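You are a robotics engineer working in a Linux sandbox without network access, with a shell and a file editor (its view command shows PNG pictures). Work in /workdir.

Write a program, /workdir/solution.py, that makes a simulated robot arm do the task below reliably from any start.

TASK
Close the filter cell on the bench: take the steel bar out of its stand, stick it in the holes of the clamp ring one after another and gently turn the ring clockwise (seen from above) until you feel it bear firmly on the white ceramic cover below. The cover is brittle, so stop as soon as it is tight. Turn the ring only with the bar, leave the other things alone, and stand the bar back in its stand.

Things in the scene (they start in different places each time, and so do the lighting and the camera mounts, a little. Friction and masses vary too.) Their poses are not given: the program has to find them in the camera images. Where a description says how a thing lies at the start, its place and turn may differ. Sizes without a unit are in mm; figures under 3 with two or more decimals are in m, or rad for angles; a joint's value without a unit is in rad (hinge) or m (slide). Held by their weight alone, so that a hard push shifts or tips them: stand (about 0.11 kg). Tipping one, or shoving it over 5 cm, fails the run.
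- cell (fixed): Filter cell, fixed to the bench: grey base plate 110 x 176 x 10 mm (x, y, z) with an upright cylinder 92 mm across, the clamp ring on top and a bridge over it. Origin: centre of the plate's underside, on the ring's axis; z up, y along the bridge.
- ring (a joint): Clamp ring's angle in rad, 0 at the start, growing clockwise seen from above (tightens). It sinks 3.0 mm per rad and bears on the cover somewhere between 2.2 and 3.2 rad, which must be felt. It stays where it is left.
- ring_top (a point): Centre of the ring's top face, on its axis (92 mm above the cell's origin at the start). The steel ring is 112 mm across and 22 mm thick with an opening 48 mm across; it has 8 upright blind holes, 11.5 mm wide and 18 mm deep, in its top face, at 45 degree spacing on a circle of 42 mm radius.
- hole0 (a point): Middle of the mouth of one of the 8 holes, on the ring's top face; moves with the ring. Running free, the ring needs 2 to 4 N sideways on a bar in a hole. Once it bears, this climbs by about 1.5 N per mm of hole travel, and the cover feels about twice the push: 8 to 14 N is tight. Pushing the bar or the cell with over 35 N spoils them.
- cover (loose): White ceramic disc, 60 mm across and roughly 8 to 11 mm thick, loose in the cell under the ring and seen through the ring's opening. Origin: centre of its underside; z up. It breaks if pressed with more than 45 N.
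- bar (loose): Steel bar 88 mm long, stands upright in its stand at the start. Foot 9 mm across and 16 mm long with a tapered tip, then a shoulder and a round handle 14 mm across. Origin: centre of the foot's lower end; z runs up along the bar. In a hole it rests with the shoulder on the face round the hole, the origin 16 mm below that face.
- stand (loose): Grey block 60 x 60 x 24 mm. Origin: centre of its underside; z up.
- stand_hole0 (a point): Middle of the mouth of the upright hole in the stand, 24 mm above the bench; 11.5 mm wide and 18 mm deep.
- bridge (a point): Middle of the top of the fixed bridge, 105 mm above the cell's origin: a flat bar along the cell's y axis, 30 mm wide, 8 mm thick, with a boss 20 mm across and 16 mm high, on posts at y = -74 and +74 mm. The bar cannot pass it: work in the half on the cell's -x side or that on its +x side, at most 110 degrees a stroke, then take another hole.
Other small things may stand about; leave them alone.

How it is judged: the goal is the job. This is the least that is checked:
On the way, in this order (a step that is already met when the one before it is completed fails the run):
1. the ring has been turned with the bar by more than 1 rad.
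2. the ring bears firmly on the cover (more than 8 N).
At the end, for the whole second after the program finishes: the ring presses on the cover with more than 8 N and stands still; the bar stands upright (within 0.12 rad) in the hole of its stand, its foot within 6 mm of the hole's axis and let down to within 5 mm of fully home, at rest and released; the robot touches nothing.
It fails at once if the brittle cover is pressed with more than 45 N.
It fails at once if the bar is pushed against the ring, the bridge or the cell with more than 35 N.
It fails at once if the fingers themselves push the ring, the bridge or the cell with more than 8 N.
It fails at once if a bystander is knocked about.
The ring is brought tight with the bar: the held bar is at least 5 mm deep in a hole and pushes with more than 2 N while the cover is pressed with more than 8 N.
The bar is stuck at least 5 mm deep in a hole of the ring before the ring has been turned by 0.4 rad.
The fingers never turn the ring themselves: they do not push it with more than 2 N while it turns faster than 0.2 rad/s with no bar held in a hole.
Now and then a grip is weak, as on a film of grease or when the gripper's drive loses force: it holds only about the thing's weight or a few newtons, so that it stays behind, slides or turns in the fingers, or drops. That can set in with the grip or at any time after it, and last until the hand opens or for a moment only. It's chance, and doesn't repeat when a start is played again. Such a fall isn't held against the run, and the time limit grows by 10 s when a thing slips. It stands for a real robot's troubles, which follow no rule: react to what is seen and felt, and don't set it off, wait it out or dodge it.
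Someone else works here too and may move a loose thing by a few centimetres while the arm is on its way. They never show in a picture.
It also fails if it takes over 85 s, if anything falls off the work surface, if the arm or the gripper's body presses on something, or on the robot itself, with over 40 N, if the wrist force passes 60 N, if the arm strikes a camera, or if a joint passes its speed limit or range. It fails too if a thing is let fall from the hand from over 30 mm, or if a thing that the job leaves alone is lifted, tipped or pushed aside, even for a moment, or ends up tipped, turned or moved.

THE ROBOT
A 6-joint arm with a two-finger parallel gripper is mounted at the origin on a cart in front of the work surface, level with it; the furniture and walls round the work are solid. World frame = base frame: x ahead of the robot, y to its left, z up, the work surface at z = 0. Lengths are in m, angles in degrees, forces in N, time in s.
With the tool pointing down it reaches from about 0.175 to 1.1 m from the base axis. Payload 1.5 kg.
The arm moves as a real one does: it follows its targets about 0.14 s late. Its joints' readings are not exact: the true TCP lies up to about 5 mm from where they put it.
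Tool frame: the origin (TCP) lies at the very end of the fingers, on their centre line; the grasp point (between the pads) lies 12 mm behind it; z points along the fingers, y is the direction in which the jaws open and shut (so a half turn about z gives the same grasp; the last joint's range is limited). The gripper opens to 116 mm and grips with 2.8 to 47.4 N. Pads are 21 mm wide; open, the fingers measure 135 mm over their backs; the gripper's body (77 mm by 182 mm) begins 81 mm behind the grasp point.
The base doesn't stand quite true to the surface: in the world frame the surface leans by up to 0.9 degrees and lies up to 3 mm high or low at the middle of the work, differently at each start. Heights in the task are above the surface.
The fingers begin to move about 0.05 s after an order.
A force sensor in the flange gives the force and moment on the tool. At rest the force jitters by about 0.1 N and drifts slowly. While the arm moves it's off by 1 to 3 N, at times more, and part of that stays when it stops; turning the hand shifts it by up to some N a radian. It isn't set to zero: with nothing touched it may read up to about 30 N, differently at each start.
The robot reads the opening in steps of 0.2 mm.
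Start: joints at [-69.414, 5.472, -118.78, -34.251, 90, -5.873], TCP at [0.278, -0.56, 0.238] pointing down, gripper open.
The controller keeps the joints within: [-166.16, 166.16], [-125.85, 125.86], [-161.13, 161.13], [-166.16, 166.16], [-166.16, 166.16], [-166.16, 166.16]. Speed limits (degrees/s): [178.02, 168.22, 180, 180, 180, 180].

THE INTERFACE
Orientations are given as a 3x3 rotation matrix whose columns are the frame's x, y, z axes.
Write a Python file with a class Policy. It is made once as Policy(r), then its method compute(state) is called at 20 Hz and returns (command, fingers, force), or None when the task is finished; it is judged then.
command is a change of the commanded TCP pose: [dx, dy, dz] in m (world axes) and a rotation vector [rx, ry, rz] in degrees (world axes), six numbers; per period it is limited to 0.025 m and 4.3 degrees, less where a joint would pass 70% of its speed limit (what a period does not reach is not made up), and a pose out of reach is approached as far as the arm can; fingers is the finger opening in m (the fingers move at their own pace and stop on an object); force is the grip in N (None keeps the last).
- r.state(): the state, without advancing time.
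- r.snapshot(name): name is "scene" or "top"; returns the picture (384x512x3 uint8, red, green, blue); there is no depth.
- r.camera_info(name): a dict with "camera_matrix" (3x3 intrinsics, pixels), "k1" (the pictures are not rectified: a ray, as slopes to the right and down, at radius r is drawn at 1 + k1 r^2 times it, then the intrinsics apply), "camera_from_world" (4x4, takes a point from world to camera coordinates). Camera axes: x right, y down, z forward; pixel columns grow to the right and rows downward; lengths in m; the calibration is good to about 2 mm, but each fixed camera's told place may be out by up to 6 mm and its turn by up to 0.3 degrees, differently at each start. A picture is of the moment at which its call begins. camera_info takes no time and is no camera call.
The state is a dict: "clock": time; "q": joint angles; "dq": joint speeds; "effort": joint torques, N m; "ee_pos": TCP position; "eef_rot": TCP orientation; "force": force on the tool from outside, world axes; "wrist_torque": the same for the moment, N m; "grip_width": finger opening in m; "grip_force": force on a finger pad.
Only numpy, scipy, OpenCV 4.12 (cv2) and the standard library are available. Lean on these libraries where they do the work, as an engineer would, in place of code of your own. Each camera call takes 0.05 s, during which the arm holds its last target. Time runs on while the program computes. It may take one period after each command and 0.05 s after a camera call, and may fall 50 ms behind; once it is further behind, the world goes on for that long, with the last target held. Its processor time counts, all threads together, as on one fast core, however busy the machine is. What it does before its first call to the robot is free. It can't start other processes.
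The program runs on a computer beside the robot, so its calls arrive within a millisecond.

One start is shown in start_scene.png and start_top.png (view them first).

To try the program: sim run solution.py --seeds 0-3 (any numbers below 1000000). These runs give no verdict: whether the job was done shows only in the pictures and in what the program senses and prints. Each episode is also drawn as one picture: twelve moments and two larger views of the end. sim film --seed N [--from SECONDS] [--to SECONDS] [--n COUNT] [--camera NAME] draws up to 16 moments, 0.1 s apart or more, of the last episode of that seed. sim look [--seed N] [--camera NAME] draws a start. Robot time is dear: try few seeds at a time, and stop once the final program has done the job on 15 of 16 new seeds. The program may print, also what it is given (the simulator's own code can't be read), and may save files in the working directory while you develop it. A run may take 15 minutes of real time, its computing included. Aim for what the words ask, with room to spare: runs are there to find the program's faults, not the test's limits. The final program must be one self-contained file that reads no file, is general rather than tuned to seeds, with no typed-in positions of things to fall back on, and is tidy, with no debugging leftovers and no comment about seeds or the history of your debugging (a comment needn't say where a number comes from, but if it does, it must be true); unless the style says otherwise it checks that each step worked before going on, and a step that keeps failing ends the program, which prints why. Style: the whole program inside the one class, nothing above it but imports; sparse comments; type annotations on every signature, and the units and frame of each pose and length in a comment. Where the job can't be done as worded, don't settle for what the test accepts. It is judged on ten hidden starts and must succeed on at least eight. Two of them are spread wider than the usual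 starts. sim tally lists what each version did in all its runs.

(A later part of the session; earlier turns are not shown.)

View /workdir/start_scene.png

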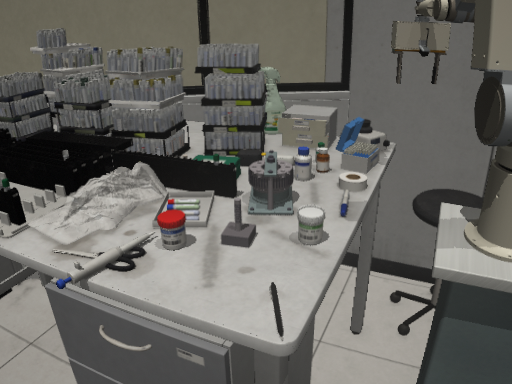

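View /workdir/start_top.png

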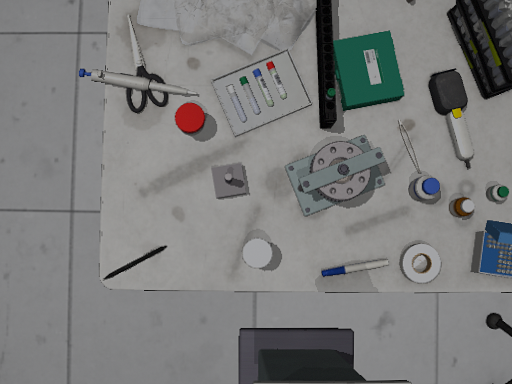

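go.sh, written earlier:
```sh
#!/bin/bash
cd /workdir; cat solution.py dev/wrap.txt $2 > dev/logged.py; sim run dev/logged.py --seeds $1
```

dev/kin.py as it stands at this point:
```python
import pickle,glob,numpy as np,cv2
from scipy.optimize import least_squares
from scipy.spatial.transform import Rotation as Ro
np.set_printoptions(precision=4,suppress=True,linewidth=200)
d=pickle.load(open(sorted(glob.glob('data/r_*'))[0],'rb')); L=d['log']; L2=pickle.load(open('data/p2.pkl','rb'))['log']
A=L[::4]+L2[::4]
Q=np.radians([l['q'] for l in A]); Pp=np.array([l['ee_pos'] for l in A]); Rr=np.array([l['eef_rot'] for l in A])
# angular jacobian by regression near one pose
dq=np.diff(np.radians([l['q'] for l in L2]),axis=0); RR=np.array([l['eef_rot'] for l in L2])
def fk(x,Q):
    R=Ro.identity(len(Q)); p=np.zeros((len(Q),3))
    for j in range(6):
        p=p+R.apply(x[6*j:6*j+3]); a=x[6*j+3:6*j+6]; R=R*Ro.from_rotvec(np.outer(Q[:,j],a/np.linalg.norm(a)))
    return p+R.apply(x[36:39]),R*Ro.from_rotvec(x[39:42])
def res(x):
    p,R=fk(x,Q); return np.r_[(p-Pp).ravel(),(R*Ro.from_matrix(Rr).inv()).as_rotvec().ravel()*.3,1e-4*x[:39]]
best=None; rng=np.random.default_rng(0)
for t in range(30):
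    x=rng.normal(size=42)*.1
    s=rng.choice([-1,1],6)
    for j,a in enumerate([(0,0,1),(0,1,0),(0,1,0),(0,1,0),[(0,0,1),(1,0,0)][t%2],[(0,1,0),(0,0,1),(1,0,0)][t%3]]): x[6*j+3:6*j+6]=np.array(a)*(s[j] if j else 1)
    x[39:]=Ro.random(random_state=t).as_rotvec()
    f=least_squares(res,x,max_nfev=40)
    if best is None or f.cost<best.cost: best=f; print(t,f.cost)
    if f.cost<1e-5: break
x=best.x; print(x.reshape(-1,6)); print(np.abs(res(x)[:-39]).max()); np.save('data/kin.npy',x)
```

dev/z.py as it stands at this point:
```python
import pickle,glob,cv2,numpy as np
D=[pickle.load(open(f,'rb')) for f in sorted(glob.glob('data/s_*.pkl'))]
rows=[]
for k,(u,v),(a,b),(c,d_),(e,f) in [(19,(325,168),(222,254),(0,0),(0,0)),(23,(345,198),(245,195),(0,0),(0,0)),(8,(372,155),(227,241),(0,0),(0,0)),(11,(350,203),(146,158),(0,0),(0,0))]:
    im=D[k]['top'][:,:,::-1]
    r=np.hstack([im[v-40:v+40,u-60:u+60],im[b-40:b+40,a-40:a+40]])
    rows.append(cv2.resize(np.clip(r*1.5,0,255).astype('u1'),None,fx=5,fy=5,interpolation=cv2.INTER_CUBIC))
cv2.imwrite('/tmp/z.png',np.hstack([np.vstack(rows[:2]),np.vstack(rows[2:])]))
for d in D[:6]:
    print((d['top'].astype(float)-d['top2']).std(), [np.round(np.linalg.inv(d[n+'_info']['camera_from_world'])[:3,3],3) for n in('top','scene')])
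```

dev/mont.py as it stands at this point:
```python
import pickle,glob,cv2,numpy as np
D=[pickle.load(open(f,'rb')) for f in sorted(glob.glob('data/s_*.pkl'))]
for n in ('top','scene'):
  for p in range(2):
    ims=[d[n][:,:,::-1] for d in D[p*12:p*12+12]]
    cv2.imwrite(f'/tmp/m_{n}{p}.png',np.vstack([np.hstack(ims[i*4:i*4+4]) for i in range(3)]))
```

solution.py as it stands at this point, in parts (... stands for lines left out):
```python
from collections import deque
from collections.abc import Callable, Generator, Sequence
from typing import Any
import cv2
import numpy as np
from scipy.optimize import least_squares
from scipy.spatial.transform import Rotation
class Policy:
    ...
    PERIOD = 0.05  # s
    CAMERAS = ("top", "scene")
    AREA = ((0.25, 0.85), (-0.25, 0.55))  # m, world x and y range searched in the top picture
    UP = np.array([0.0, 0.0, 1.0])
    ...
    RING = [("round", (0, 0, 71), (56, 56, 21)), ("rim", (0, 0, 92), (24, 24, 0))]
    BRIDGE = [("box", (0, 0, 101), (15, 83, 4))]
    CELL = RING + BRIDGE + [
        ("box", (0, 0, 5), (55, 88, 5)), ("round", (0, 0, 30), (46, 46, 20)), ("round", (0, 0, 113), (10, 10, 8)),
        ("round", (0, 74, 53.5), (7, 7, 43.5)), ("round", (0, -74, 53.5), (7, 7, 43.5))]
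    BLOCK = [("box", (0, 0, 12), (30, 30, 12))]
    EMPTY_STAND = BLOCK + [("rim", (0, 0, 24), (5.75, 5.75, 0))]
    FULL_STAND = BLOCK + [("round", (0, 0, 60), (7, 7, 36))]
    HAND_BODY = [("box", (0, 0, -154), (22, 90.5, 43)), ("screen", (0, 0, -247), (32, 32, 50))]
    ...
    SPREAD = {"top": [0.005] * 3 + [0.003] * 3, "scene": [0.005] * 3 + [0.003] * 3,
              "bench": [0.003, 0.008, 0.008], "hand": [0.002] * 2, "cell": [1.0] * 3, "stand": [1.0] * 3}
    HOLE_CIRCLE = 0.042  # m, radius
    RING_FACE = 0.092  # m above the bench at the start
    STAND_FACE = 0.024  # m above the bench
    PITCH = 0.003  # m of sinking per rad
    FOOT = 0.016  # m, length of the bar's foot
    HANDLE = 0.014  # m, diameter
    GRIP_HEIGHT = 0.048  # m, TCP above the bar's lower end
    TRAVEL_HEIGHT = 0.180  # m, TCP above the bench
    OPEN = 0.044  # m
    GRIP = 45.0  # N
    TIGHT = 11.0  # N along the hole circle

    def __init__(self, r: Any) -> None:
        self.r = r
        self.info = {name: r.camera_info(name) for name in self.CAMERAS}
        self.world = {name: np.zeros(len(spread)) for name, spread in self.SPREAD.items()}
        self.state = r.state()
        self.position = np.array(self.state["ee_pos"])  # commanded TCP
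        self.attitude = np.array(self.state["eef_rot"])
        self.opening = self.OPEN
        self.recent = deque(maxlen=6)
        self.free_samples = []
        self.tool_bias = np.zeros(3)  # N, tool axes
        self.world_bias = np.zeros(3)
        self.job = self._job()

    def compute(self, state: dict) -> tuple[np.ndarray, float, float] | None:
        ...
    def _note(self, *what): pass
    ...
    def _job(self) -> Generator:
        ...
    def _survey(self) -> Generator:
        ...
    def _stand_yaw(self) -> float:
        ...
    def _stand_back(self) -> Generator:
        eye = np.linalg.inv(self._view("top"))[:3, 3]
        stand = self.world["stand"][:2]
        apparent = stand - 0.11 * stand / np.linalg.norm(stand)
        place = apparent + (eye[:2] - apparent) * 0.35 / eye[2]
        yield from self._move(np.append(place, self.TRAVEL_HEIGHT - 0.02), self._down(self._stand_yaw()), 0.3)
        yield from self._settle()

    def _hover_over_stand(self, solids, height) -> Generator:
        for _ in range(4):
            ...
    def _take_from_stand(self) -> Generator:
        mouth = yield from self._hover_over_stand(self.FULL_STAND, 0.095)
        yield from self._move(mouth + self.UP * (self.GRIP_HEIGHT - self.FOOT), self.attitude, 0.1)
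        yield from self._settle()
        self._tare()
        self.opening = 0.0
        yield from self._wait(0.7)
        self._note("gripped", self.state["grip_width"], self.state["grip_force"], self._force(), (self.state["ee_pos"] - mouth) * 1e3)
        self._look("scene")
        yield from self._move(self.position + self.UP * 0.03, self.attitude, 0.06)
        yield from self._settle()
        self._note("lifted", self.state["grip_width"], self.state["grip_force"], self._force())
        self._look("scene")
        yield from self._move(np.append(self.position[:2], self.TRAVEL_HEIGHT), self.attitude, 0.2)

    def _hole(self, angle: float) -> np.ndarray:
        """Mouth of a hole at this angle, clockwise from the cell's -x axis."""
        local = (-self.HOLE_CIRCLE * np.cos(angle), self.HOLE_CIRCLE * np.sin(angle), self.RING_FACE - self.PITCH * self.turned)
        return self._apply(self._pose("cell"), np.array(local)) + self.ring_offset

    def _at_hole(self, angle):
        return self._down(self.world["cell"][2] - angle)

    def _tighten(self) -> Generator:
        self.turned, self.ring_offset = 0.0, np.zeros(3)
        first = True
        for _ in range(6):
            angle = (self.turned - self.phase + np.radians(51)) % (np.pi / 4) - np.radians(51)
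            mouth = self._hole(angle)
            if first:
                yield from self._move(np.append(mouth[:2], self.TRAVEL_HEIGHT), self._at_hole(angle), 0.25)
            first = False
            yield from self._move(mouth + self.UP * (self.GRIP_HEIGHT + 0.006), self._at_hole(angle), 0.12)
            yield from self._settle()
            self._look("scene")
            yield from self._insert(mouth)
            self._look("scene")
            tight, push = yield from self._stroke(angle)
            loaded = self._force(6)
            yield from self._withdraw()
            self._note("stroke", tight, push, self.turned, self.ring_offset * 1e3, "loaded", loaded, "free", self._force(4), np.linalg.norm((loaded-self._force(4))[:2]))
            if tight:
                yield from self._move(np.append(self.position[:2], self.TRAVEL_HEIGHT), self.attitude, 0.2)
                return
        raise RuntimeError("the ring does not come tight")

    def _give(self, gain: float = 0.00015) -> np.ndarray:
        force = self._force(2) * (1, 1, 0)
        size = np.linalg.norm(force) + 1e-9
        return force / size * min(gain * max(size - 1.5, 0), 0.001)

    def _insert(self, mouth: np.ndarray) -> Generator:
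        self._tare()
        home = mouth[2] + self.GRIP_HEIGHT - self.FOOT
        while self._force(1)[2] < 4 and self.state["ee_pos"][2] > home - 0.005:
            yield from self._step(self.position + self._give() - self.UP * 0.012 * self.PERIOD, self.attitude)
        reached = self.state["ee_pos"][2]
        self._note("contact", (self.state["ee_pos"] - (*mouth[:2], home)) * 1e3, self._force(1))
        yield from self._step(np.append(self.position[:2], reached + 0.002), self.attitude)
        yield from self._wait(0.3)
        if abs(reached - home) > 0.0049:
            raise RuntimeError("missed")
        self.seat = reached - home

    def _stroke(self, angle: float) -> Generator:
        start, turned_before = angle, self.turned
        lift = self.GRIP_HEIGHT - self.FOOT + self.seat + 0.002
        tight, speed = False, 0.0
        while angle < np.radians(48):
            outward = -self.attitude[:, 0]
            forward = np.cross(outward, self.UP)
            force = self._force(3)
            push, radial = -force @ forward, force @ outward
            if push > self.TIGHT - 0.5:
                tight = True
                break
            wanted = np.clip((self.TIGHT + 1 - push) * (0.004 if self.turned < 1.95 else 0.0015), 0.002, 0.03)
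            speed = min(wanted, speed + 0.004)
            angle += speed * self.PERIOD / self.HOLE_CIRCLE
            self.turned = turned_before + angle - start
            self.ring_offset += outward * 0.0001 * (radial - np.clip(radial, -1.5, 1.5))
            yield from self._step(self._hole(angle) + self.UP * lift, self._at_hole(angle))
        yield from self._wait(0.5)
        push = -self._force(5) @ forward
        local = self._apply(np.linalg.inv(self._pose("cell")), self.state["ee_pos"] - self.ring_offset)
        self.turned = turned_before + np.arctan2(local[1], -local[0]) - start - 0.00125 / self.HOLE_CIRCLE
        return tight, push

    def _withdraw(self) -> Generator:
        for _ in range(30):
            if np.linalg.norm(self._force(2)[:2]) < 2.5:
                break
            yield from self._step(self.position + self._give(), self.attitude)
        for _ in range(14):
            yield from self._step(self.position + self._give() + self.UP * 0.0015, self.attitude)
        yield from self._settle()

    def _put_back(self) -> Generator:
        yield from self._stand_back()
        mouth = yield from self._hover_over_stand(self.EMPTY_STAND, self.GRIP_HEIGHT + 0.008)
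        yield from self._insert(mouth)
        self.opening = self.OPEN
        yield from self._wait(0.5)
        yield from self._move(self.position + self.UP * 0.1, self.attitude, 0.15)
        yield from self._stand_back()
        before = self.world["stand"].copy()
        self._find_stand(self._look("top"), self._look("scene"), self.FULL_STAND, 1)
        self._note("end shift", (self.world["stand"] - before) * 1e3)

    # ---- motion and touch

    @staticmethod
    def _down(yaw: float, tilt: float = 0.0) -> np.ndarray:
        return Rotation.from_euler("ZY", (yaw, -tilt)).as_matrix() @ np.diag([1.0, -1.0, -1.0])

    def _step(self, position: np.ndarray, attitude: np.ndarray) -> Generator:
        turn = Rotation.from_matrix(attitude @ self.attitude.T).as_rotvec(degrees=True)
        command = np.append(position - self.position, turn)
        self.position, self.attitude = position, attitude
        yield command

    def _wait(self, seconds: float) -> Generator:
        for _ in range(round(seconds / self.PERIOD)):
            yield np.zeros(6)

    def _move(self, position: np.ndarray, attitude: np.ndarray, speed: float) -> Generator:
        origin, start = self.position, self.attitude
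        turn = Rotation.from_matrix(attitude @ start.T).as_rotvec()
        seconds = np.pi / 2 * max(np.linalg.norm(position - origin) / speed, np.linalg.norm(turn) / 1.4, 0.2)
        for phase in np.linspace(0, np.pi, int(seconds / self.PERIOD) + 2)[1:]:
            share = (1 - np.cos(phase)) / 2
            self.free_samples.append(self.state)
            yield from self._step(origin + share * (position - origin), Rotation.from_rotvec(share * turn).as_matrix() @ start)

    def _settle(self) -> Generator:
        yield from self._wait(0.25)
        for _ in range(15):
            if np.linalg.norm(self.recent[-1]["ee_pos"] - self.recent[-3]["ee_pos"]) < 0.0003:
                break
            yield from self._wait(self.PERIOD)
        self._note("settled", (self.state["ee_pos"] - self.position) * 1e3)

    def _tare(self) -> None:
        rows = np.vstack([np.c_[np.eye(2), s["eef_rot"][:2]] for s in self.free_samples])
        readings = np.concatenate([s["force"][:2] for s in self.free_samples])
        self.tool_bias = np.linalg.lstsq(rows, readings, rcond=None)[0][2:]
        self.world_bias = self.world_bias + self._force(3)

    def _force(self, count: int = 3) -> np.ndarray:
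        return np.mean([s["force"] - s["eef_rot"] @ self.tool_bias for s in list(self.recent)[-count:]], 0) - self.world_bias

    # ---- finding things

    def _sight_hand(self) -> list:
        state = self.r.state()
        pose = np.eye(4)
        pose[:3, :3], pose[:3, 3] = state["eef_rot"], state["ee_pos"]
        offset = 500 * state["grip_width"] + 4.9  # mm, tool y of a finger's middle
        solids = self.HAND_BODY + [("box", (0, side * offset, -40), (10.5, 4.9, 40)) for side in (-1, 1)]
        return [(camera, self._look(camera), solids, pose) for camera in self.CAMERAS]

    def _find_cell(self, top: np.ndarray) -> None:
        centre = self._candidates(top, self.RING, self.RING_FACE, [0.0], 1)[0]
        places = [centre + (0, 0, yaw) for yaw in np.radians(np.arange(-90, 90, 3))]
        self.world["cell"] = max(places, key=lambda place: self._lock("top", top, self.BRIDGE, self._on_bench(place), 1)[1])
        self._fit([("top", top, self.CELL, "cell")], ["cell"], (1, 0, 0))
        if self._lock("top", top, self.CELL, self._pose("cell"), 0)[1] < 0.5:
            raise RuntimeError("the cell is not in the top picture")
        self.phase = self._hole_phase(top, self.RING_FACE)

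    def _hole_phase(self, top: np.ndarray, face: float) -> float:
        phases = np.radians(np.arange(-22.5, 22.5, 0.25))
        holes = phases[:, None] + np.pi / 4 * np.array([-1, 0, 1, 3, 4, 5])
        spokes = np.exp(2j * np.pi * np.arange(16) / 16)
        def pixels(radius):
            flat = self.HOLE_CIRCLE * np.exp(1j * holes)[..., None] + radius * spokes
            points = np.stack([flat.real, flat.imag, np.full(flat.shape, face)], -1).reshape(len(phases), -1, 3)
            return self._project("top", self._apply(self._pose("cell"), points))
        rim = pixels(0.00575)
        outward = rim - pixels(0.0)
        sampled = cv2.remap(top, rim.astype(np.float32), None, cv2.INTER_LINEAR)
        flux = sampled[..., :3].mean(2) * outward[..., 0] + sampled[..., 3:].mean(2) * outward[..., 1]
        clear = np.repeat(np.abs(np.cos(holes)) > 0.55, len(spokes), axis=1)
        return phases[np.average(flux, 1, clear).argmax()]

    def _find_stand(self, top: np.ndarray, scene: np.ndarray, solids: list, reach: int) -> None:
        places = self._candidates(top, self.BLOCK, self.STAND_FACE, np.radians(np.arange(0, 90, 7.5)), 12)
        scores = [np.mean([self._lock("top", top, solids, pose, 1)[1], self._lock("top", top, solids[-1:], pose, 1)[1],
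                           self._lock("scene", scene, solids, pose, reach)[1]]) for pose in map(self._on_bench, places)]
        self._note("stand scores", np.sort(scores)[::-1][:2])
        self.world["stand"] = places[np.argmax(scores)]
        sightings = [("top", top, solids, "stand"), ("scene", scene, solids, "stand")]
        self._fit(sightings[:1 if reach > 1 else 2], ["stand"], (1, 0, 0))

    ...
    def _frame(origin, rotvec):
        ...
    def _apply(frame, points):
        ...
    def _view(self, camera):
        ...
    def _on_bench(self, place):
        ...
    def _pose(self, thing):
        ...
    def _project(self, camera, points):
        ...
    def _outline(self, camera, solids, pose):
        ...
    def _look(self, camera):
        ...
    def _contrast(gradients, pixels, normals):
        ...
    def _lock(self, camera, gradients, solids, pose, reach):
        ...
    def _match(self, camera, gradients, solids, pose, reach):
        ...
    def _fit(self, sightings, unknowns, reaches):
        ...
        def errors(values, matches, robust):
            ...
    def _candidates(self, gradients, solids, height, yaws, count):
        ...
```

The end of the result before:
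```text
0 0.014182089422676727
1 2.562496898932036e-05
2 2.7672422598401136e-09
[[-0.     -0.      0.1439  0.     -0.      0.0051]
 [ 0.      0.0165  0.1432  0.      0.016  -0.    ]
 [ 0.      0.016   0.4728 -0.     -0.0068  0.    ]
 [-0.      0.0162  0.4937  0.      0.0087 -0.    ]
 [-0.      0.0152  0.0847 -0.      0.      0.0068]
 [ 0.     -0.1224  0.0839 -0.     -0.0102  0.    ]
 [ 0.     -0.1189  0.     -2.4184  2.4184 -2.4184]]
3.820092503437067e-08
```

```bash
cd /workdir; cat > dev/k2.py <<'E'
import pickle,glob,numpy as np,cv2,sys
from scipy.spatial.transform import Rotation as Ro
np.set_printoptions(precision=2,suppress=True,linewidth=200,sign=' ')
x=np.load('data/kin.npy')
def fk(q):
    R=np.eye(3);p=np.zeros(3);ax=[];og=[]
    for j in range(6):
        p=p+R@x[6*j:6*j+3];a=x[6*j+3:6*j+6]/np.linalg.norm(x[6*j+3:6*j+6]);ax.append(R@a);og.append(p);R=R@cv2.Rodrigues(a*q[j])[0]
    p=p+R@x[36:39];R=R@cv2.Rodrigues(x[39:42])[0]
    return p,R,np.array([np.r_[np.cross(a,p-o),a] for a,o in zip(ax,og)]).T
def ik(q,P,A):
    for _ in range(4):
        p,R,J=fk(q);q=q+np.linalg.solve(J,np.r_[P-p,Ro.from_matrix(A@R.T).as_rotvec()])
    return q
def plot(t,series,fn,h=190,w=1900):
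    rows=[]
    for name,ys in series:
        im=np.full((h,w,3),255,'u1');lo=min(y.min() for y in ys);hi=max(y.max() for y in ys)+1e-9
        X=((t-t[0])/(t[-1]-t[0])*(w-1)).astype(int)
        for s in range(int(t[0])+1,int(t[-1])+1):
            xx=int((s-t[0])/(t[-1]-t[0])*w);cv2.line(im,(xx,0),(xx,h),(225,225,225));cv2.putText(im,str(s),(xx,h-3),0,.35,(90,90,90))
        z=int((hi-0)/(hi-lo)*(h-1));cv2.line(im,(0,z),(w,z),(180,180,180))
        for y,c in zip(ys,[(0,0,255),(0,150,0),(255,0,0),(0,0,0)]): cv2.polylines(im,[np.c_[X,((hi-y)/(hi-lo)*(h-1)).astype(int)]],False,c,1,cv2.LINE_AA)
        cv2.putText(im,'%s [%.2f %.2f]'%(name,lo,hi),(5,15),0,.5,(0,0,0));im[-1]=0;rows.append(im)
    cv2.imwrite(fn,np.vstack(rows))
if __name__=='__main__':
    L=pickle.load(open(sorted(glob.glob('data/r_*'))[0],'rb'))['log']
    t=np.array([l['clock'] for l in L]);q=np.radians([l['q'] for l in L]);qc=np.array([ik(np.radians(l['q']),l['cmd'],l['att']) for l in L])
    print(fk(q[290])[2])
    qd=np.array([np.interp(t-.2,t,qc[:,j]) for j in range(6)]).T
    m=t>6.5
    plot(t[m],[('q%d err mrad(red), v/30 (green)'%(j+1),[np.clip((qd-q)[m,j]*1e3,-9,9),np.clip(np.gradient(qd[:,j],t)[m]*1e3/10,-9,9),np.clip(np.gradient(q[:,j],t)[m]*1e3/10,-9,9)]) for j in range(5)]+[('eff',[np.array([l['effort'][j] for l in L])[m]-np.median([l['effort'][j] for l in L]) for j in range(3)])],'/tmp/z.png')
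E
python3 dev/k2.py
```

View /tmp/z.png

```text
[[ 0.03 -0.15  0.62 -0.24  0.04 -0.  ]
 [ 0.51  0.03 -0.11  0.04  0.24  0.  ]
 [ 0.   -0.5   0.48 -0.17  0.    0.  ]
 [ 0.    0.18 -0.18  0.18  0.98  0.  ]
 [-0.    0.98 -0.98  0.98 -0.18  0.  ]
 [ 1.   -0.    0.   -0.    0.   -1.  ]]
```

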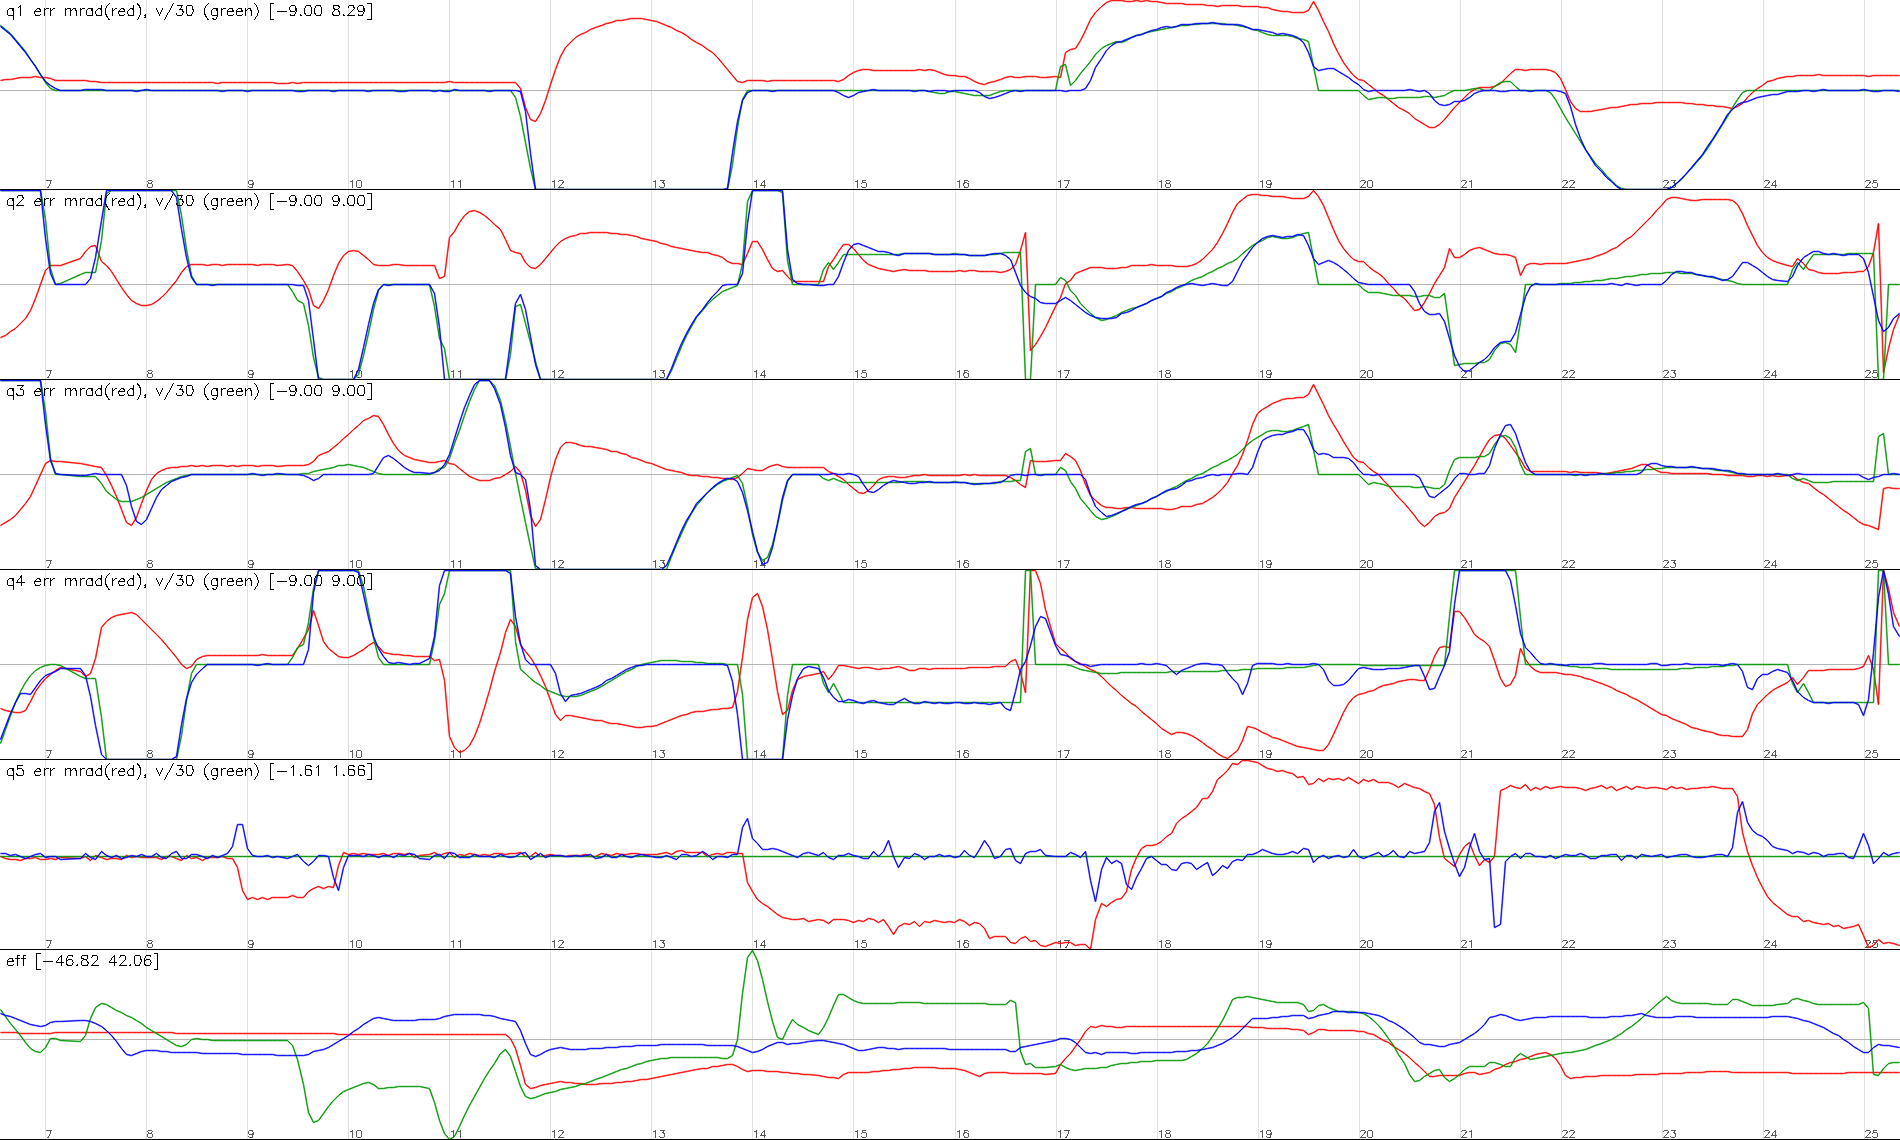

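```bash
cd /workdir; cat > dev/t4.py <<'E'
import sys,pickle,glob; sys.path.insert(0,'.')
from solution import *
class R:
    def __init__(s,d): s.d=d
    def camera_info(s,n): return s.d[n+'_info']
    def snapshot(s,n): return s.d[n]
    def state(s): return s.d['state']
def ph(self,top,face=.092):
    phases = np.radians(np.arange(-22.5, 22.5, 0.25))
    holes = phases[:, None] + np.pi / 4 * np.array([-1, 0, 1, 3, 4, 5])
    patch = np.array([complex(x, y) for x in range(-7, 8) for y in range(-7, 8) if x * x + y * y <= 50 and (x+y)%2==0]) / 1e3
    flat = self.HOLE_CIRCLE * np.exp(1j * holes).reshape(-1, 1) + patch
    points = np.dstack([flat.real, flat.imag, np.full(flat.shape, face)])
    sampled = cv2.remap(top, self._project("top", self._apply(self._pose("cell"), points)).astype(np.float32), None, cv2.INTER_CUBIC)
    sampled = sampled.reshape(*holes.shape, -1)
    sampled *= (np.abs(np.cos(holes)) > 0.55)[...,None]
    total=(sampled.sum(1)**2).sum(1); own=(sampled**2).sum((1,2))
    return phases[((total-own)/own/((np.abs(np.cos(holes)) > 0.55).sum(1)-1)).argmax()],phases[(total-own).argmax()]
o=[]
for f in sorted(glob.glob('data/s_*.pkl')):
    P=Policy(R(pickle.load(open(f,'rb')))); top=P._look('top'); P._find_cell(top); o.append(np.degrees(ph(P,top)).round(2))
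print(np.array(o).T)
d=pickle.load(open(sorted(glob.glob('data/r_*'))[-1],'rb')); P.info=d['info']; P.world=d['world']
T=[]
for n,st,im in d['shots']:
    if n=='scene' and st['clock']>7.3:
        c=P._project(n,st['ee_pos']-[0,0,.01]).round().astype(int)-40
        T.append(cv2.resize(np.clip(im[c[1]:c[1]+80,c[0]+15:c[0]+65,::-1]*1.5,0,255).astype('u1'),None,fx=7,fy=7,interpolation=cv2.INTER_CUBIC))
cv2.imwrite('/tmp/z.png',np.hstack(T))
E
python3 dev/t4.py
```

View /tmp/z.png

```text
Traceback (most recent call last):
  File "/workdir/dev/t4.py", line 21, in <module>
    P=Policy(R(pickle.load(open(f,'rb')))); top=P._look('top'); P._find_cell(top); o.append(np.degrees(ph(P,top)).round(2))
                                                                                                       ~~^^^^^^^
  File "/workdir/dev/t4.py", line 14, in ph
    sampled = cv2.remap(top, self._project("top", self._apply(self._pose("cell"), points)).astype(np.float32), None, cv2.INTER_CUBIC)
cv2.error: OpenCV(4.12.0) /io/opencv/modules/imgproc/src/imgwarp.cpp:1799: error: (-215:Assertion failed) _src.channels() <= 4 in function 'remap'
```

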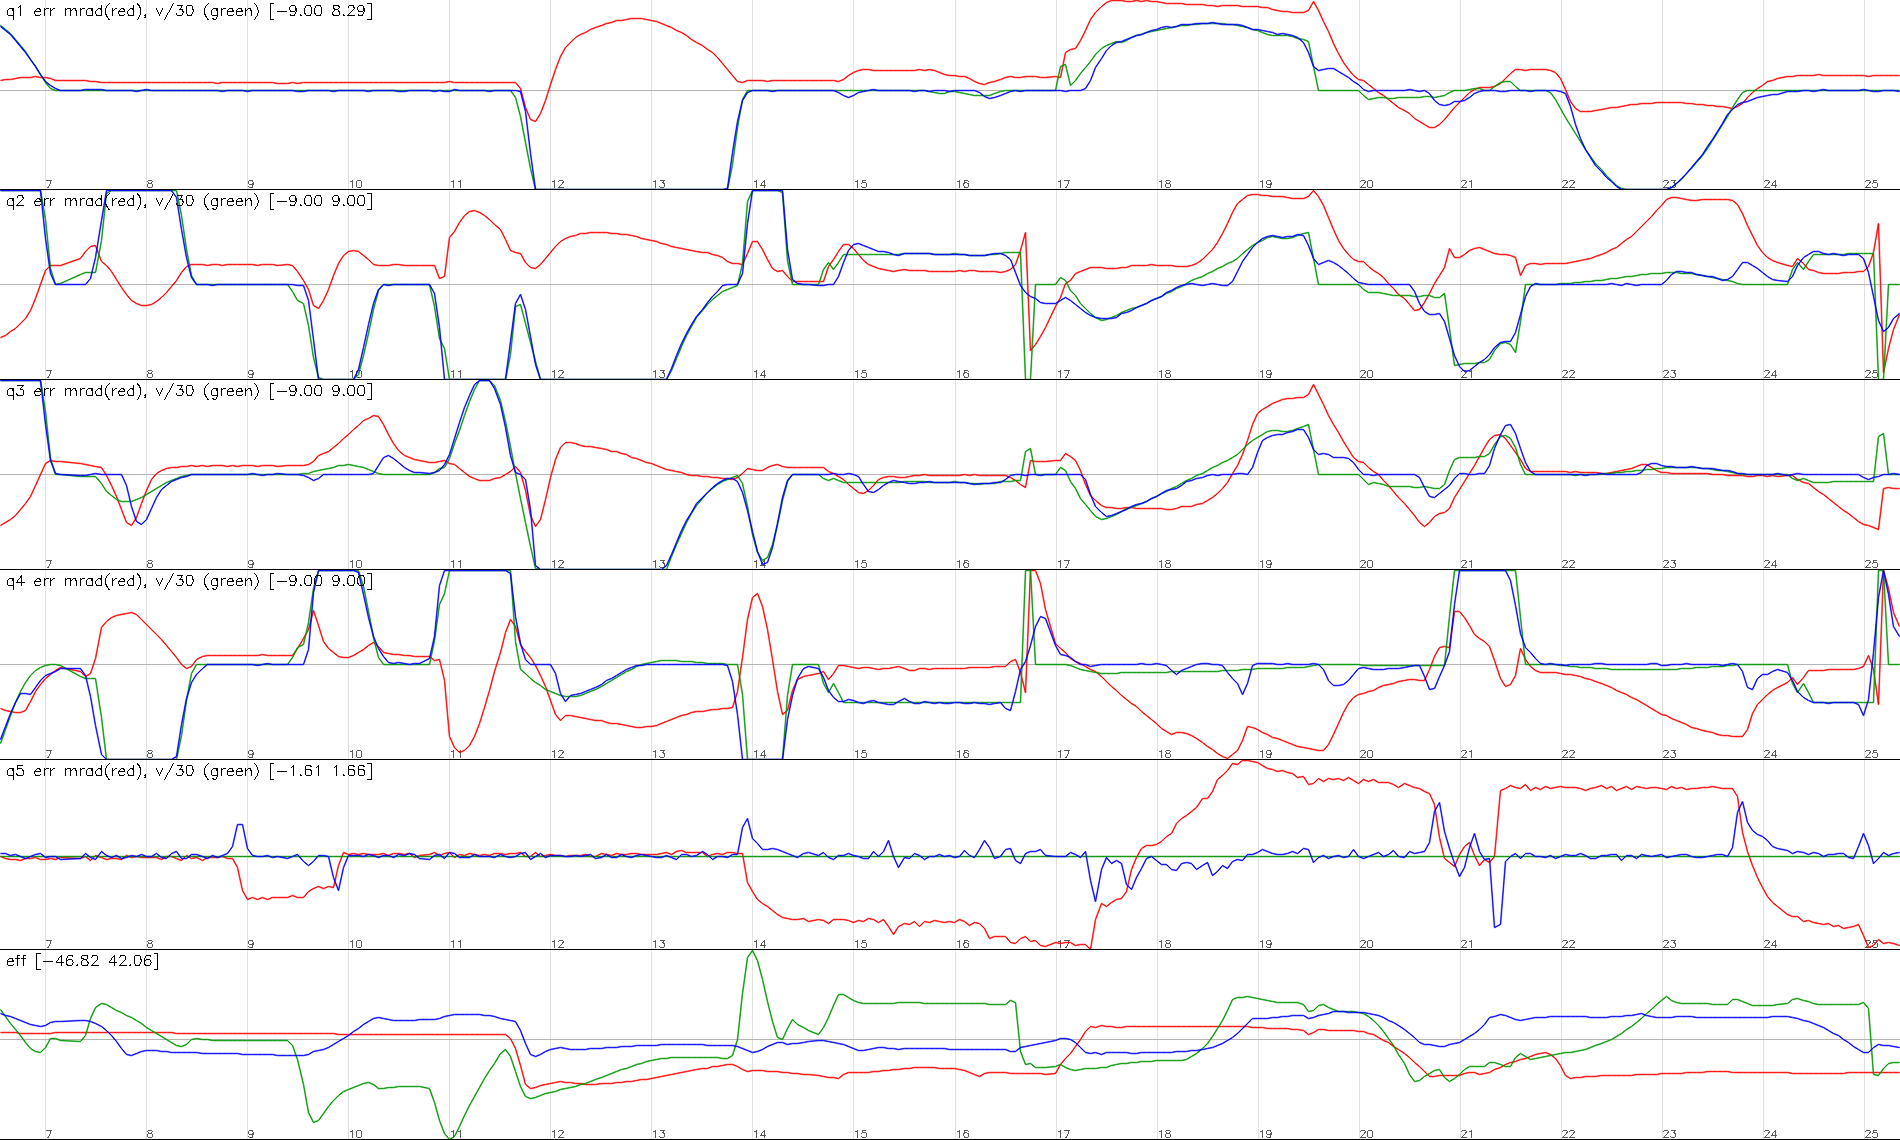

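```bash
cd /workdir; sed -i 's/None, cv2.INTER_CUBIC)$/None, cv2.INTER_LINEAR)/' dev/t4.py; python3 dev/t4.py
```

View /tmp/z.png

```text
[[-0.5  -1.   -0.25  0.    0.25 -0.5   1.   -0.25  0.    0.    0.5   0.5
  -0.25 -0.25  0.   -0.25  1.   -0.5   0.25  0.    0.25 -0.25  0.25 -1.  ]
 [-0.5  -1.   -0.25  0.    0.25 -0.5   1.   -0.25  0.    0.    0.5   0.5
  -0.25 -0.25  0.   -0.25  1.   -0.5   0.25  0.    0.25 -0.25  0.25 -0.75]]
```

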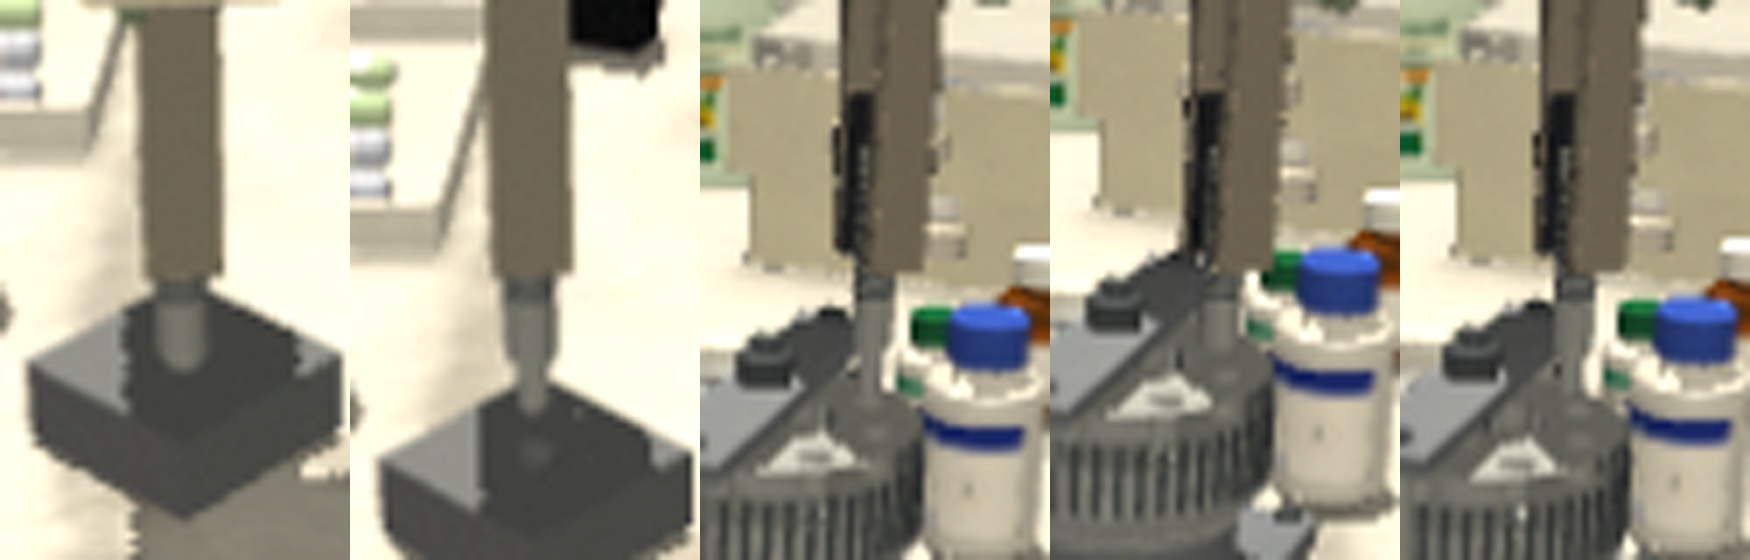

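```bash
cd /workdir; python3 - <<'E'
s=open('solution.py').read()
a=s.index("    def _hole(self, angle"); b=s.index("    # ---- finding things")
new='''    def _hole(self, angle: float) -> np.ndarray:
        """Mouth of a hole at this angle, clockwise from the cell's -x axis."""
        local = (-self.HOLE_CIRCLE * np.cos(angle), self.HOLE_CIRCLE * np.sin(angle), self.RING_FACE - self.PITCH * self.turned)
        return self._apply(self._pose("cell"), np.array(local)) + self.ring_offset

    def _angle(self, point):
        local = self._apply(np.linalg.inv(self._pose("cell")), point - self.ring_offset)
        return np.arctan2(local[1], -local[0])

    def _at_hole(self, angle):
        return self._down(self.world["cell"][2] - angle)

    def _tighten(self) -> Generator:
        self.turned, self.ring_offset = 0.0, np.zeros(3)
        first = True
        for _ in range(6):
            angle = (self.turned - self.phase + np.radians(51)) % (np.pi / 4) - np.radians(51)
            mouth = self._hole(angle)
            if first:
                yield from self._move(np.append(mouth[:2], self.TRAVEL_HEIGHT), self._at_hole(angle), 0.25)
            first = False
            yield from self._move(mouth + self.UP * (self.GRIP_HEIGHT + 0.006), self._at_hole(angle), 0.12)
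            yield from self._settle()
            self._look("scene")
            found = yield from self._insert(mouth)
            self.ring_offset[2] += found[2] - mouth[2]
            self._look("scene")
            origin = angle - self.turned
            tight = yield from self._stroke(origin)
            loaded = self._side_force(4); f0=self._raw(4)
            centre = yield from self._withdraw()
            self.turned = self._angle(centre) - origin
            self._note("stroke", tight, self.turned, self.ring_offset * 1e3, "loaded", loaded, "free", self._side_force(4), "F", f0-self._raw(4))
            if tight:
                yield from self._move(np.append(self.position[:2], self.TRAVEL_HEIGHT), self.attitude, 0.2)
                return
        raise RuntimeError("the ring does not come tight")

    def _raw(self, n): return np.mean([s["force"] for s in list(self.recent)[-n:]], 0)

    def _hole_centre(self, guess: np.ndarray) -> np.ndarray:
        """World x, y of the hole's axis, judged from the wall that the foot leans on, if any."""
        force = self._side_force(1)[:2]
        size = np.linalg.norm(force)
        if size < 0.6 or self._lift_force(1) > 4:
            return guess
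        return guess + 0.35 * (self.state["ee_pos"][:2] + force / size * (self.PLAY + self.GIVE * size) - guess)

    def _creep(self, place: np.ndarray, height: float) -> Generator:
        error = place - self.state["ee_pos"][:2]
        self.trim = np.clip(0.93 * self.trim + 0.15 * error, -0.003, 0.003)
        yield from self._step(np.append(place + 0.5 * error + self.trim, height), self.attitude)

    def _insert(self, mouth: np.ndarray) -> Generator:
        self._tare()
        home = mouth[2] + self.GRIP_HEIGHT - self.FOOT
        place, self.trim = mouth[:2], np.zeros(2)
        while self._lift_force(1) < 4 and self.state["ee_pos"][2] > home - 0.005:
            place = self._hole_centre(place)
            yield from self._creep(place, self.position[2] - 0.012 * self.PERIOD)
        reached = self.state["ee_pos"][2]
        self._note("contact", (self.state["ee_pos"] - (*mouth[:2], home)) * 1e3, "place", (place - mouth[:2]) * 1e3, self._side_force(1), self._lift_force(1))
        yield from self._step(np.append(place, reached + 0.002), self.attitude)
        yield from self._wait(0.3)
        if abs(reached - home) > 0.0049:
            raise RuntimeError("missed")
        return np.append(place, mouth[2] + reached - home)

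    def _stroke(self, origin: float) -> Generator:
        angle = origin + self.turned
        lift = self.GRIP_HEIGHT - self.FOOT + 0.003
        speed, shift, urge = 0.0, 0.0, 0.0
        while True:
            outward = -self.state["eef_rot"][:, 0]
            force = self._side_force(2)
            push, radial = -force @ np.cross(outward, self.UP), force @ outward
            actual = self._angle(self.state["ee_pos"])
            self.turned = max(self.turned, actual - origin - (self.PLAY + self.GIVE * push) / self.HOLE_CIRCLE)
            if push > self.TIGHT - 0.6 or actual > self.STROKE_END - 0.02:
                break
            speed = min(speed + 0.005, 0.03)
            angle = min(angle + speed * self.PERIOD / self.HOLE_CIRCLE, self.STROKE_END + 0.02)
            if self.turned > 1.9:
                urge = urge + 0.0001 if np.linalg.norm(self.recent[-1]["ee_pos"] - self.recent[-3]["ee_pos"]) < 0.0002 else 0.8 * urge
                lead = (self.TIGHT - push) * (1 / self.STIFFNESS + self.GIVE) + urge
                angle = min(angle, actual + lead / self.HOLE_CIRCLE)
            shift = np.clip(0.97 * shift + 0.00008 * radial, -0.004, 0.004)
            yield from self._step(self._hole(angle) + self.UP * lift + outward * (shift + 0.0002 * radial), self._at_hole(angle))
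        yield from self._step(self._hole(actual) + self.UP * lift + outward * shift, self._at_hole(actual))
        yield from self._wait(0.3)
        return push > self.TIGHT - 0.6

    def _withdraw(self) -> Generator:
        place, self.trim = self.state["ee_pos"][:2], np.zeros(2)
        for _ in range(8):
            place = self._hole_centre(place)
        top = self.position[2] + 0.019
        for height in np.linspace(self.position[2], top, 20):
            place = self._hole_centre(place)
            yield from self._creep(place, height)
        yield from self._step(np.append(place, top), self.attitude)
        yield from self._settle()
        return np.append(place, top - self.GRIP_HEIGHT)

    def _put_back(self) -> Generator:
        yield from self._stand_back()
        mouth = yield from self._hover_over_stand(self.EMPTY_STAND, self.GRIP_HEIGHT + 0.008)
        yield from self._insert(mouth)
        self.opening = self.OPEN
        yield from self._wait(0.5)
        yield from self._move(self.position + self.UP * 0.1, self.attitude, 0.15)
        yield from self._stand_back()
        before = self.world["stand"].copy()
        self._find_stand(self._look("top"), self._look("scene"), self.FULL_STAND, 1)
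        self._note("end shift", (self.world["stand"] - before) * 1e3)

    # ---- motion and touch

    @staticmethod
    def _down(yaw: float, tilt: float = 0.0) -> np.ndarray:
        return Rotation.from_euler("ZY", (yaw, -tilt)).as_matrix() @ np.diag([1.0, -1.0, -1.0])

    def _step(self, position: np.ndarray, attitude: np.ndarray) -> Generator:
        turn = Rotation.from_matrix(attitude @ self.attitude.T).as_rotvec(degrees=True)
        command = np.append(position - self.position, turn)
        self.position, self.attitude = position, attitude
        yield command

    def _wait(self, seconds: float) -> Generator:
        for _ in range(round(seconds / self.PERIOD)):
            yield np.zeros(6)

    def _move(self, position: np.ndarray, attitude: np.ndarray, speed: float) -> Generator:
        origin, start = self.position, self.attitude
        turn = Rotation.from_matrix(attitude @ start.T).as_rotvec()
        seconds = np.pi / 2 * max(np.linalg.norm(position - origin) / speed, np.linalg.norm(turn) / 1.4, 0.2)
        for phase in np.linspace(0, np.pi, int(seconds / self.PERIOD) + 2)[1:]:
            share = (1 - np.cos(phase)) / 2
            yield from self._step(origin + share * (position - origin), Rotation.from_rotvec(share * turn).as_matrix() @ start)

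    def _settle(self) -> Generator:
        yield from self._wait(0.25)
        for _ in range(15):
            if np.linalg.norm(self.recent[-1]["ee_pos"] - self.recent[-3]["ee_pos"]) < 0.0002:
                break
            yield from self._wait(self.PERIOD)
        self._note("settled", (self.state["ee_pos"] - self.position) * 1e3)

    def _readings(self, count: int) -> np.ndarray:
        return np.mean([(*(s["eef_rot"].T @ s["wrist_torque"])[:2], s["force"][2]) for s in list(self.recent)[-count:]], 0)

    def _tare(self) -> None:
        self.zero = self._readings(3)

    def _side_force(self, count: int) -> np.ndarray:
        about_x, about_y, _ = self._readings(count) - self.zero
        return self.state["eef_rot"] @ (about_y, -about_x, 0) / self.LEVER

    def _lift_force(self, count: int) -> float:
        return (self._readings(count) - self.zero)[2]

'''
s=s[:a]+new+s[b:]
s=s.replace('''        self.free_samples = []
        self.tool_bias = np.zeros(3)  # N, tool axes
        self.world_bias = np.zeros(3)
''','''        self.zero = np.zeros(3)
''').replace("self._force()","self._side_force(3), self._lift_force(3)")
s=s.replace('''    TIGHT = 11.0  # N along the hole circle
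''','''    TIGHT = 11.0  # N along the hole circle
    STIFFNESS = 1500.0  # N per m of hole travel once the ring bears
    PLAY = 0.00125  # m, of the foot to each side in a hole
    GIVE = 0.00015  # m per N, sideways yield of the held bar
    LEVER = 0.255  # m, force sensor to the bar's foot
    STROKE_END = np.radians(50)
''')
s=s.replace('''self._down(self._stand_yaw()), 0.3)
        yield from self._settle()
''','''self._down(self._stand_yaw()), 0.3)
        yield from self._settle()
        yield from self._wait(0.15)
        self.position, self.attitude = self.state["ee_pos"], self.state["eef_rot"]
''')
a=s.index("        spokes = np.exp"); b=s.index("    def _find_stand")
s=s[:a]+'''        patch = np.array([complex(x, y) for x in range(-7, 8) for y in range(-7, 8) if x * x + y * y <= 50 and (x + y) % 2]) / 1e3
        flat = self.HOLE_CIRCLE * np.exp(1j * holes).reshape(-1, 1) + patch
        pixels = self._project("top", self._apply(self._pose("cell"), np.dstack([flat.real, flat.imag, np.full(flat.shape, face)])))
        sampled = cv2.remap(top, pixels.astype(np.float32), None, cv2.INTER_LINEAR).reshape(*holes.shape, -1)
        sampled *= (np.abs(np.cos(holes)) > 0.55)[..., None]
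        return phases[((sampled.sum(1) ** 2).sum(1) - (sampled ** 2).sum((1, 2))).argmax()]

'''+s[b:]
open('solution.py','w').write(s)
E
sed -i 's/f=s._force(1)/f=s._side_force(1)+s.UP*s._lift_force(1)/' dev/wrap.txt; dev/go.sh 0-3
```

```text
seed 0: stopped at 85.00 s: out of time (85.0 s, 0.63 s of it while the program computed)
  peaks (forces smoothed over 0.04 s; joint_speed as a share of its limit): {'wrist_N': 13.47, 'joint_speed': 0.31}
  printed:
    0.0 stand scores [0.75 0.46]
    5.9 world {'top': [-0.2, -1.8, -0.8, -0.8, -0.2, 3.6], 'scene': [3.1, -1.2, 0.7, -4.0, 6.6, 1.7], 'bench': [2.5, 10.5, 6.6], 'hand': [1.5, -0.8], 'cell': [563.4, 13.1, -59.7], 'stand': [568.1, 388.0, 678.5]} -0.008726646259971648
    5.9 stand scores [0.75 0.37]
    5.9 stand shift [ 0.01  0.   -0.15]
    7.8 hover check [0 0] 0.70062125
    10.0 gripped 0.013072 44.98572316020727 [-1.33  1.27  0.  ] 0.8086521164644926 [-0.09  0.02 31.92]
    11.4 lifted 0.013072 44.98949138447642 [-0.04 -0.02  0.  ] -2.0507571685196524
    17.6 contact [-0.3  -1.63  0.07] place [-1.36 -1.17] [-3.12  0.38 -0.01] 8.832222396071062
    data/r_1799215674400870006.pkl
seed 1: ran (47.22 s, 0.87 s of it while the program computed)
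  peaks (forces smoothed over 0.04 s; joint_speed as a share of its limit): {'wrist_N': 16.76, 'joint_speed': 0.47}
  printed:
    0.0 stand scores [0.78 0.5 ]
    5.5 world {'top': [-3.4, 3.4, 3.5, -2.5, -2.7, 2.3], 'scene': [-1.8, 4.2, 2.1, -2.8, 2.3, 0.2], 'bench': [1.3, 0.2, 16.8], 'hand': [2.4, 0.3], 'cell': [534.3, 2.4, 40.9], 'stand': [537.0, 322.5, 1292.8]} -0.017453292519943295
    5.5 stand scores [0.79 0.44]
    5.5 stand shift [-0.04  0.21  3.2 ]
    7.4 hover check [0 0] 0.77787435
    9.6 gripped 0.013072 44.98392440378666 [-0.64  0.43  0.  ] 1.7826075363976421 [ 0.49  0.4  32.53]
    10.9 lifted 0.013072 44.986988604068756 [ 0.01 -0.04 -0.  ] -1.0289072939022088
    16.9 contact [ 0.38 -1.57  0.47] place [-0.33 -1.69] [-4.25  0.91 -0.02] 10.878315236381091
    22.2 stroke False 1.6400996803322878 [0.   0.   0.47] loaded [-2.76 -2.56  0.  ] free [-0.08  0.03 -0.  ] F [-2.46 -2.93 -2.3 ]
    26.7 contact [-0.63 -1.05 -0.02] place [-0.69 -0.68] [-3.61  0.59 -0.  ] 8.87334709358226
    35.8 stroke True 2.504722263264772 [0.   0.   0.45] loaded [  0.14 -10.76   0.06] free [-0.07 -0.   -0.  ] F [  0.09 -11.26   3.93]
    38.1 stand scores [0.71 0.44]
    38.1 stand shift [ 0.13 -0.79 -1.24]
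    39.7 hover check [0 0] 0.7235565
    42.2 contact [1.38 2.01 0.46] place [-0.47  1.18] [-3.03 -1.14 -0.02] 6.646400038240188
    45.6 stand scores [0.8  0.45]
    45.6 end shift [ 0.59 -0.23 -3.8 ]
    data/r_1799215648032939451.pkl
seed 2: ran (18.22 s, 0.72 s of it while the program computed)
  peaks (forces smoothed over 0.04 s; joint_speed as a share of its limit): {'wrist_N': 10.94, 'joint_speed': 0.28}
  printed:
    0.0 stand scores [0.79 0.57]
    5.6 world {'top': [0.1, -1.6, -1.0, -0.1, -1.6, 1.7], 'scene': [1.4, 6.7, 0.4, -3.6, 1.9, 1.6], 'bench': [-0.3, 14.0, -0.2], 'hand': [1.4, 0.2], 'cell': [551.4, -111.9, -853.3], 'stand': [544.7, 302.8, 1462.6]} 0.0
    5.6 stand scores [0.78 0.46]
    5.6 stand shift [ 0.02 -0.08  0.21]
    7.5 hover check [0 0] 0.80305284
    9.7 gripped 0.013760000000000001 7.938605546951294 [-0.05  0.09 -0.  ] -0.3956209013714247 [ 0.5   0.35 32.39]
    11.1 lifted 0.013760000000000001 7.889402210712433 [-0.02  0.05 -0.  ] -0.9910547560896452
    16.6 contact [ 0.77 -0.46  7.95] place [ 0.15 -0.42] [-4.32  1.52  0.02] 7.323487950096426
    Stopped at 16.9 s: missed
    data/r_1799215621900393458.pkl
seed 3: ran (27.84 s, 0.54 s of it while the program computed)
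  peaks (forces smoothed over 0.04 s; joint_speed as a share of its limit): {'wrist_N': 15.93, 'joint_speed': 0.47}
  printed:
    0.0 stand scores [0.74 0.49]
    5.7 world {'top': [3.7, -0.2, 1.4, -2.1, 0.8, 0.7], 'scene': [-0.8, 2.7, 0.3, 2.2, 1.5, 1.1], 'bench': [-1.8, 6.4, -1.5], 'hand': [1.4, 0.1], 'cell': [539.9, -53.9, -303.4], 'stand': [542.4, 372.0, 334.6]} 0.0
    5.7 stand scores [0.75 0.33]
    5.7 stand shift [ 0.02 -0.05  4.95]
    7.6 hover check [0 0] 0.74728066
    9.8 gripped 0.013072 44.95525952428579 [0.   0.09 0.  ] -0.5490378226230426 [ 0.28  0.31 32.27]
    11.2 lifted 0.013072 44.954978954046965 [-0.04  0.01  0.  ] -1.4234302728324641
    17.7 contact [-1.48 -1.14  0.19] place [-1.24 -1.7 ] [-1.52  1.08 -0.  ] 6.27981401591213
    22.8 stroke False 1.6248784745929974 [0.   0.   0.19] loaded [-2.26 -2.03  0.01] free [0.11 0.1  0.  ] F [-2.56 -2.42 -1.34]
    26.2 contact [ 0.35 -0.09 13.3 ] place [-0.85  0.07] [-4.3   0.98 -0.  ] 7.443700004734769
    Stopped at 26.5 s: missed
    data/r_1799215625682813568.pkl
seed 0 drawn, picture: /workdir/pics/film_30_0.png
seed 1 drawn, picture: /workdir/pics/film_30_1.png
seed 2 drawn, picture: /workdir/pics/film_30_2.png
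seed 3 drawn, picture: /workdir/pics/film_30_3.png
4 run
```

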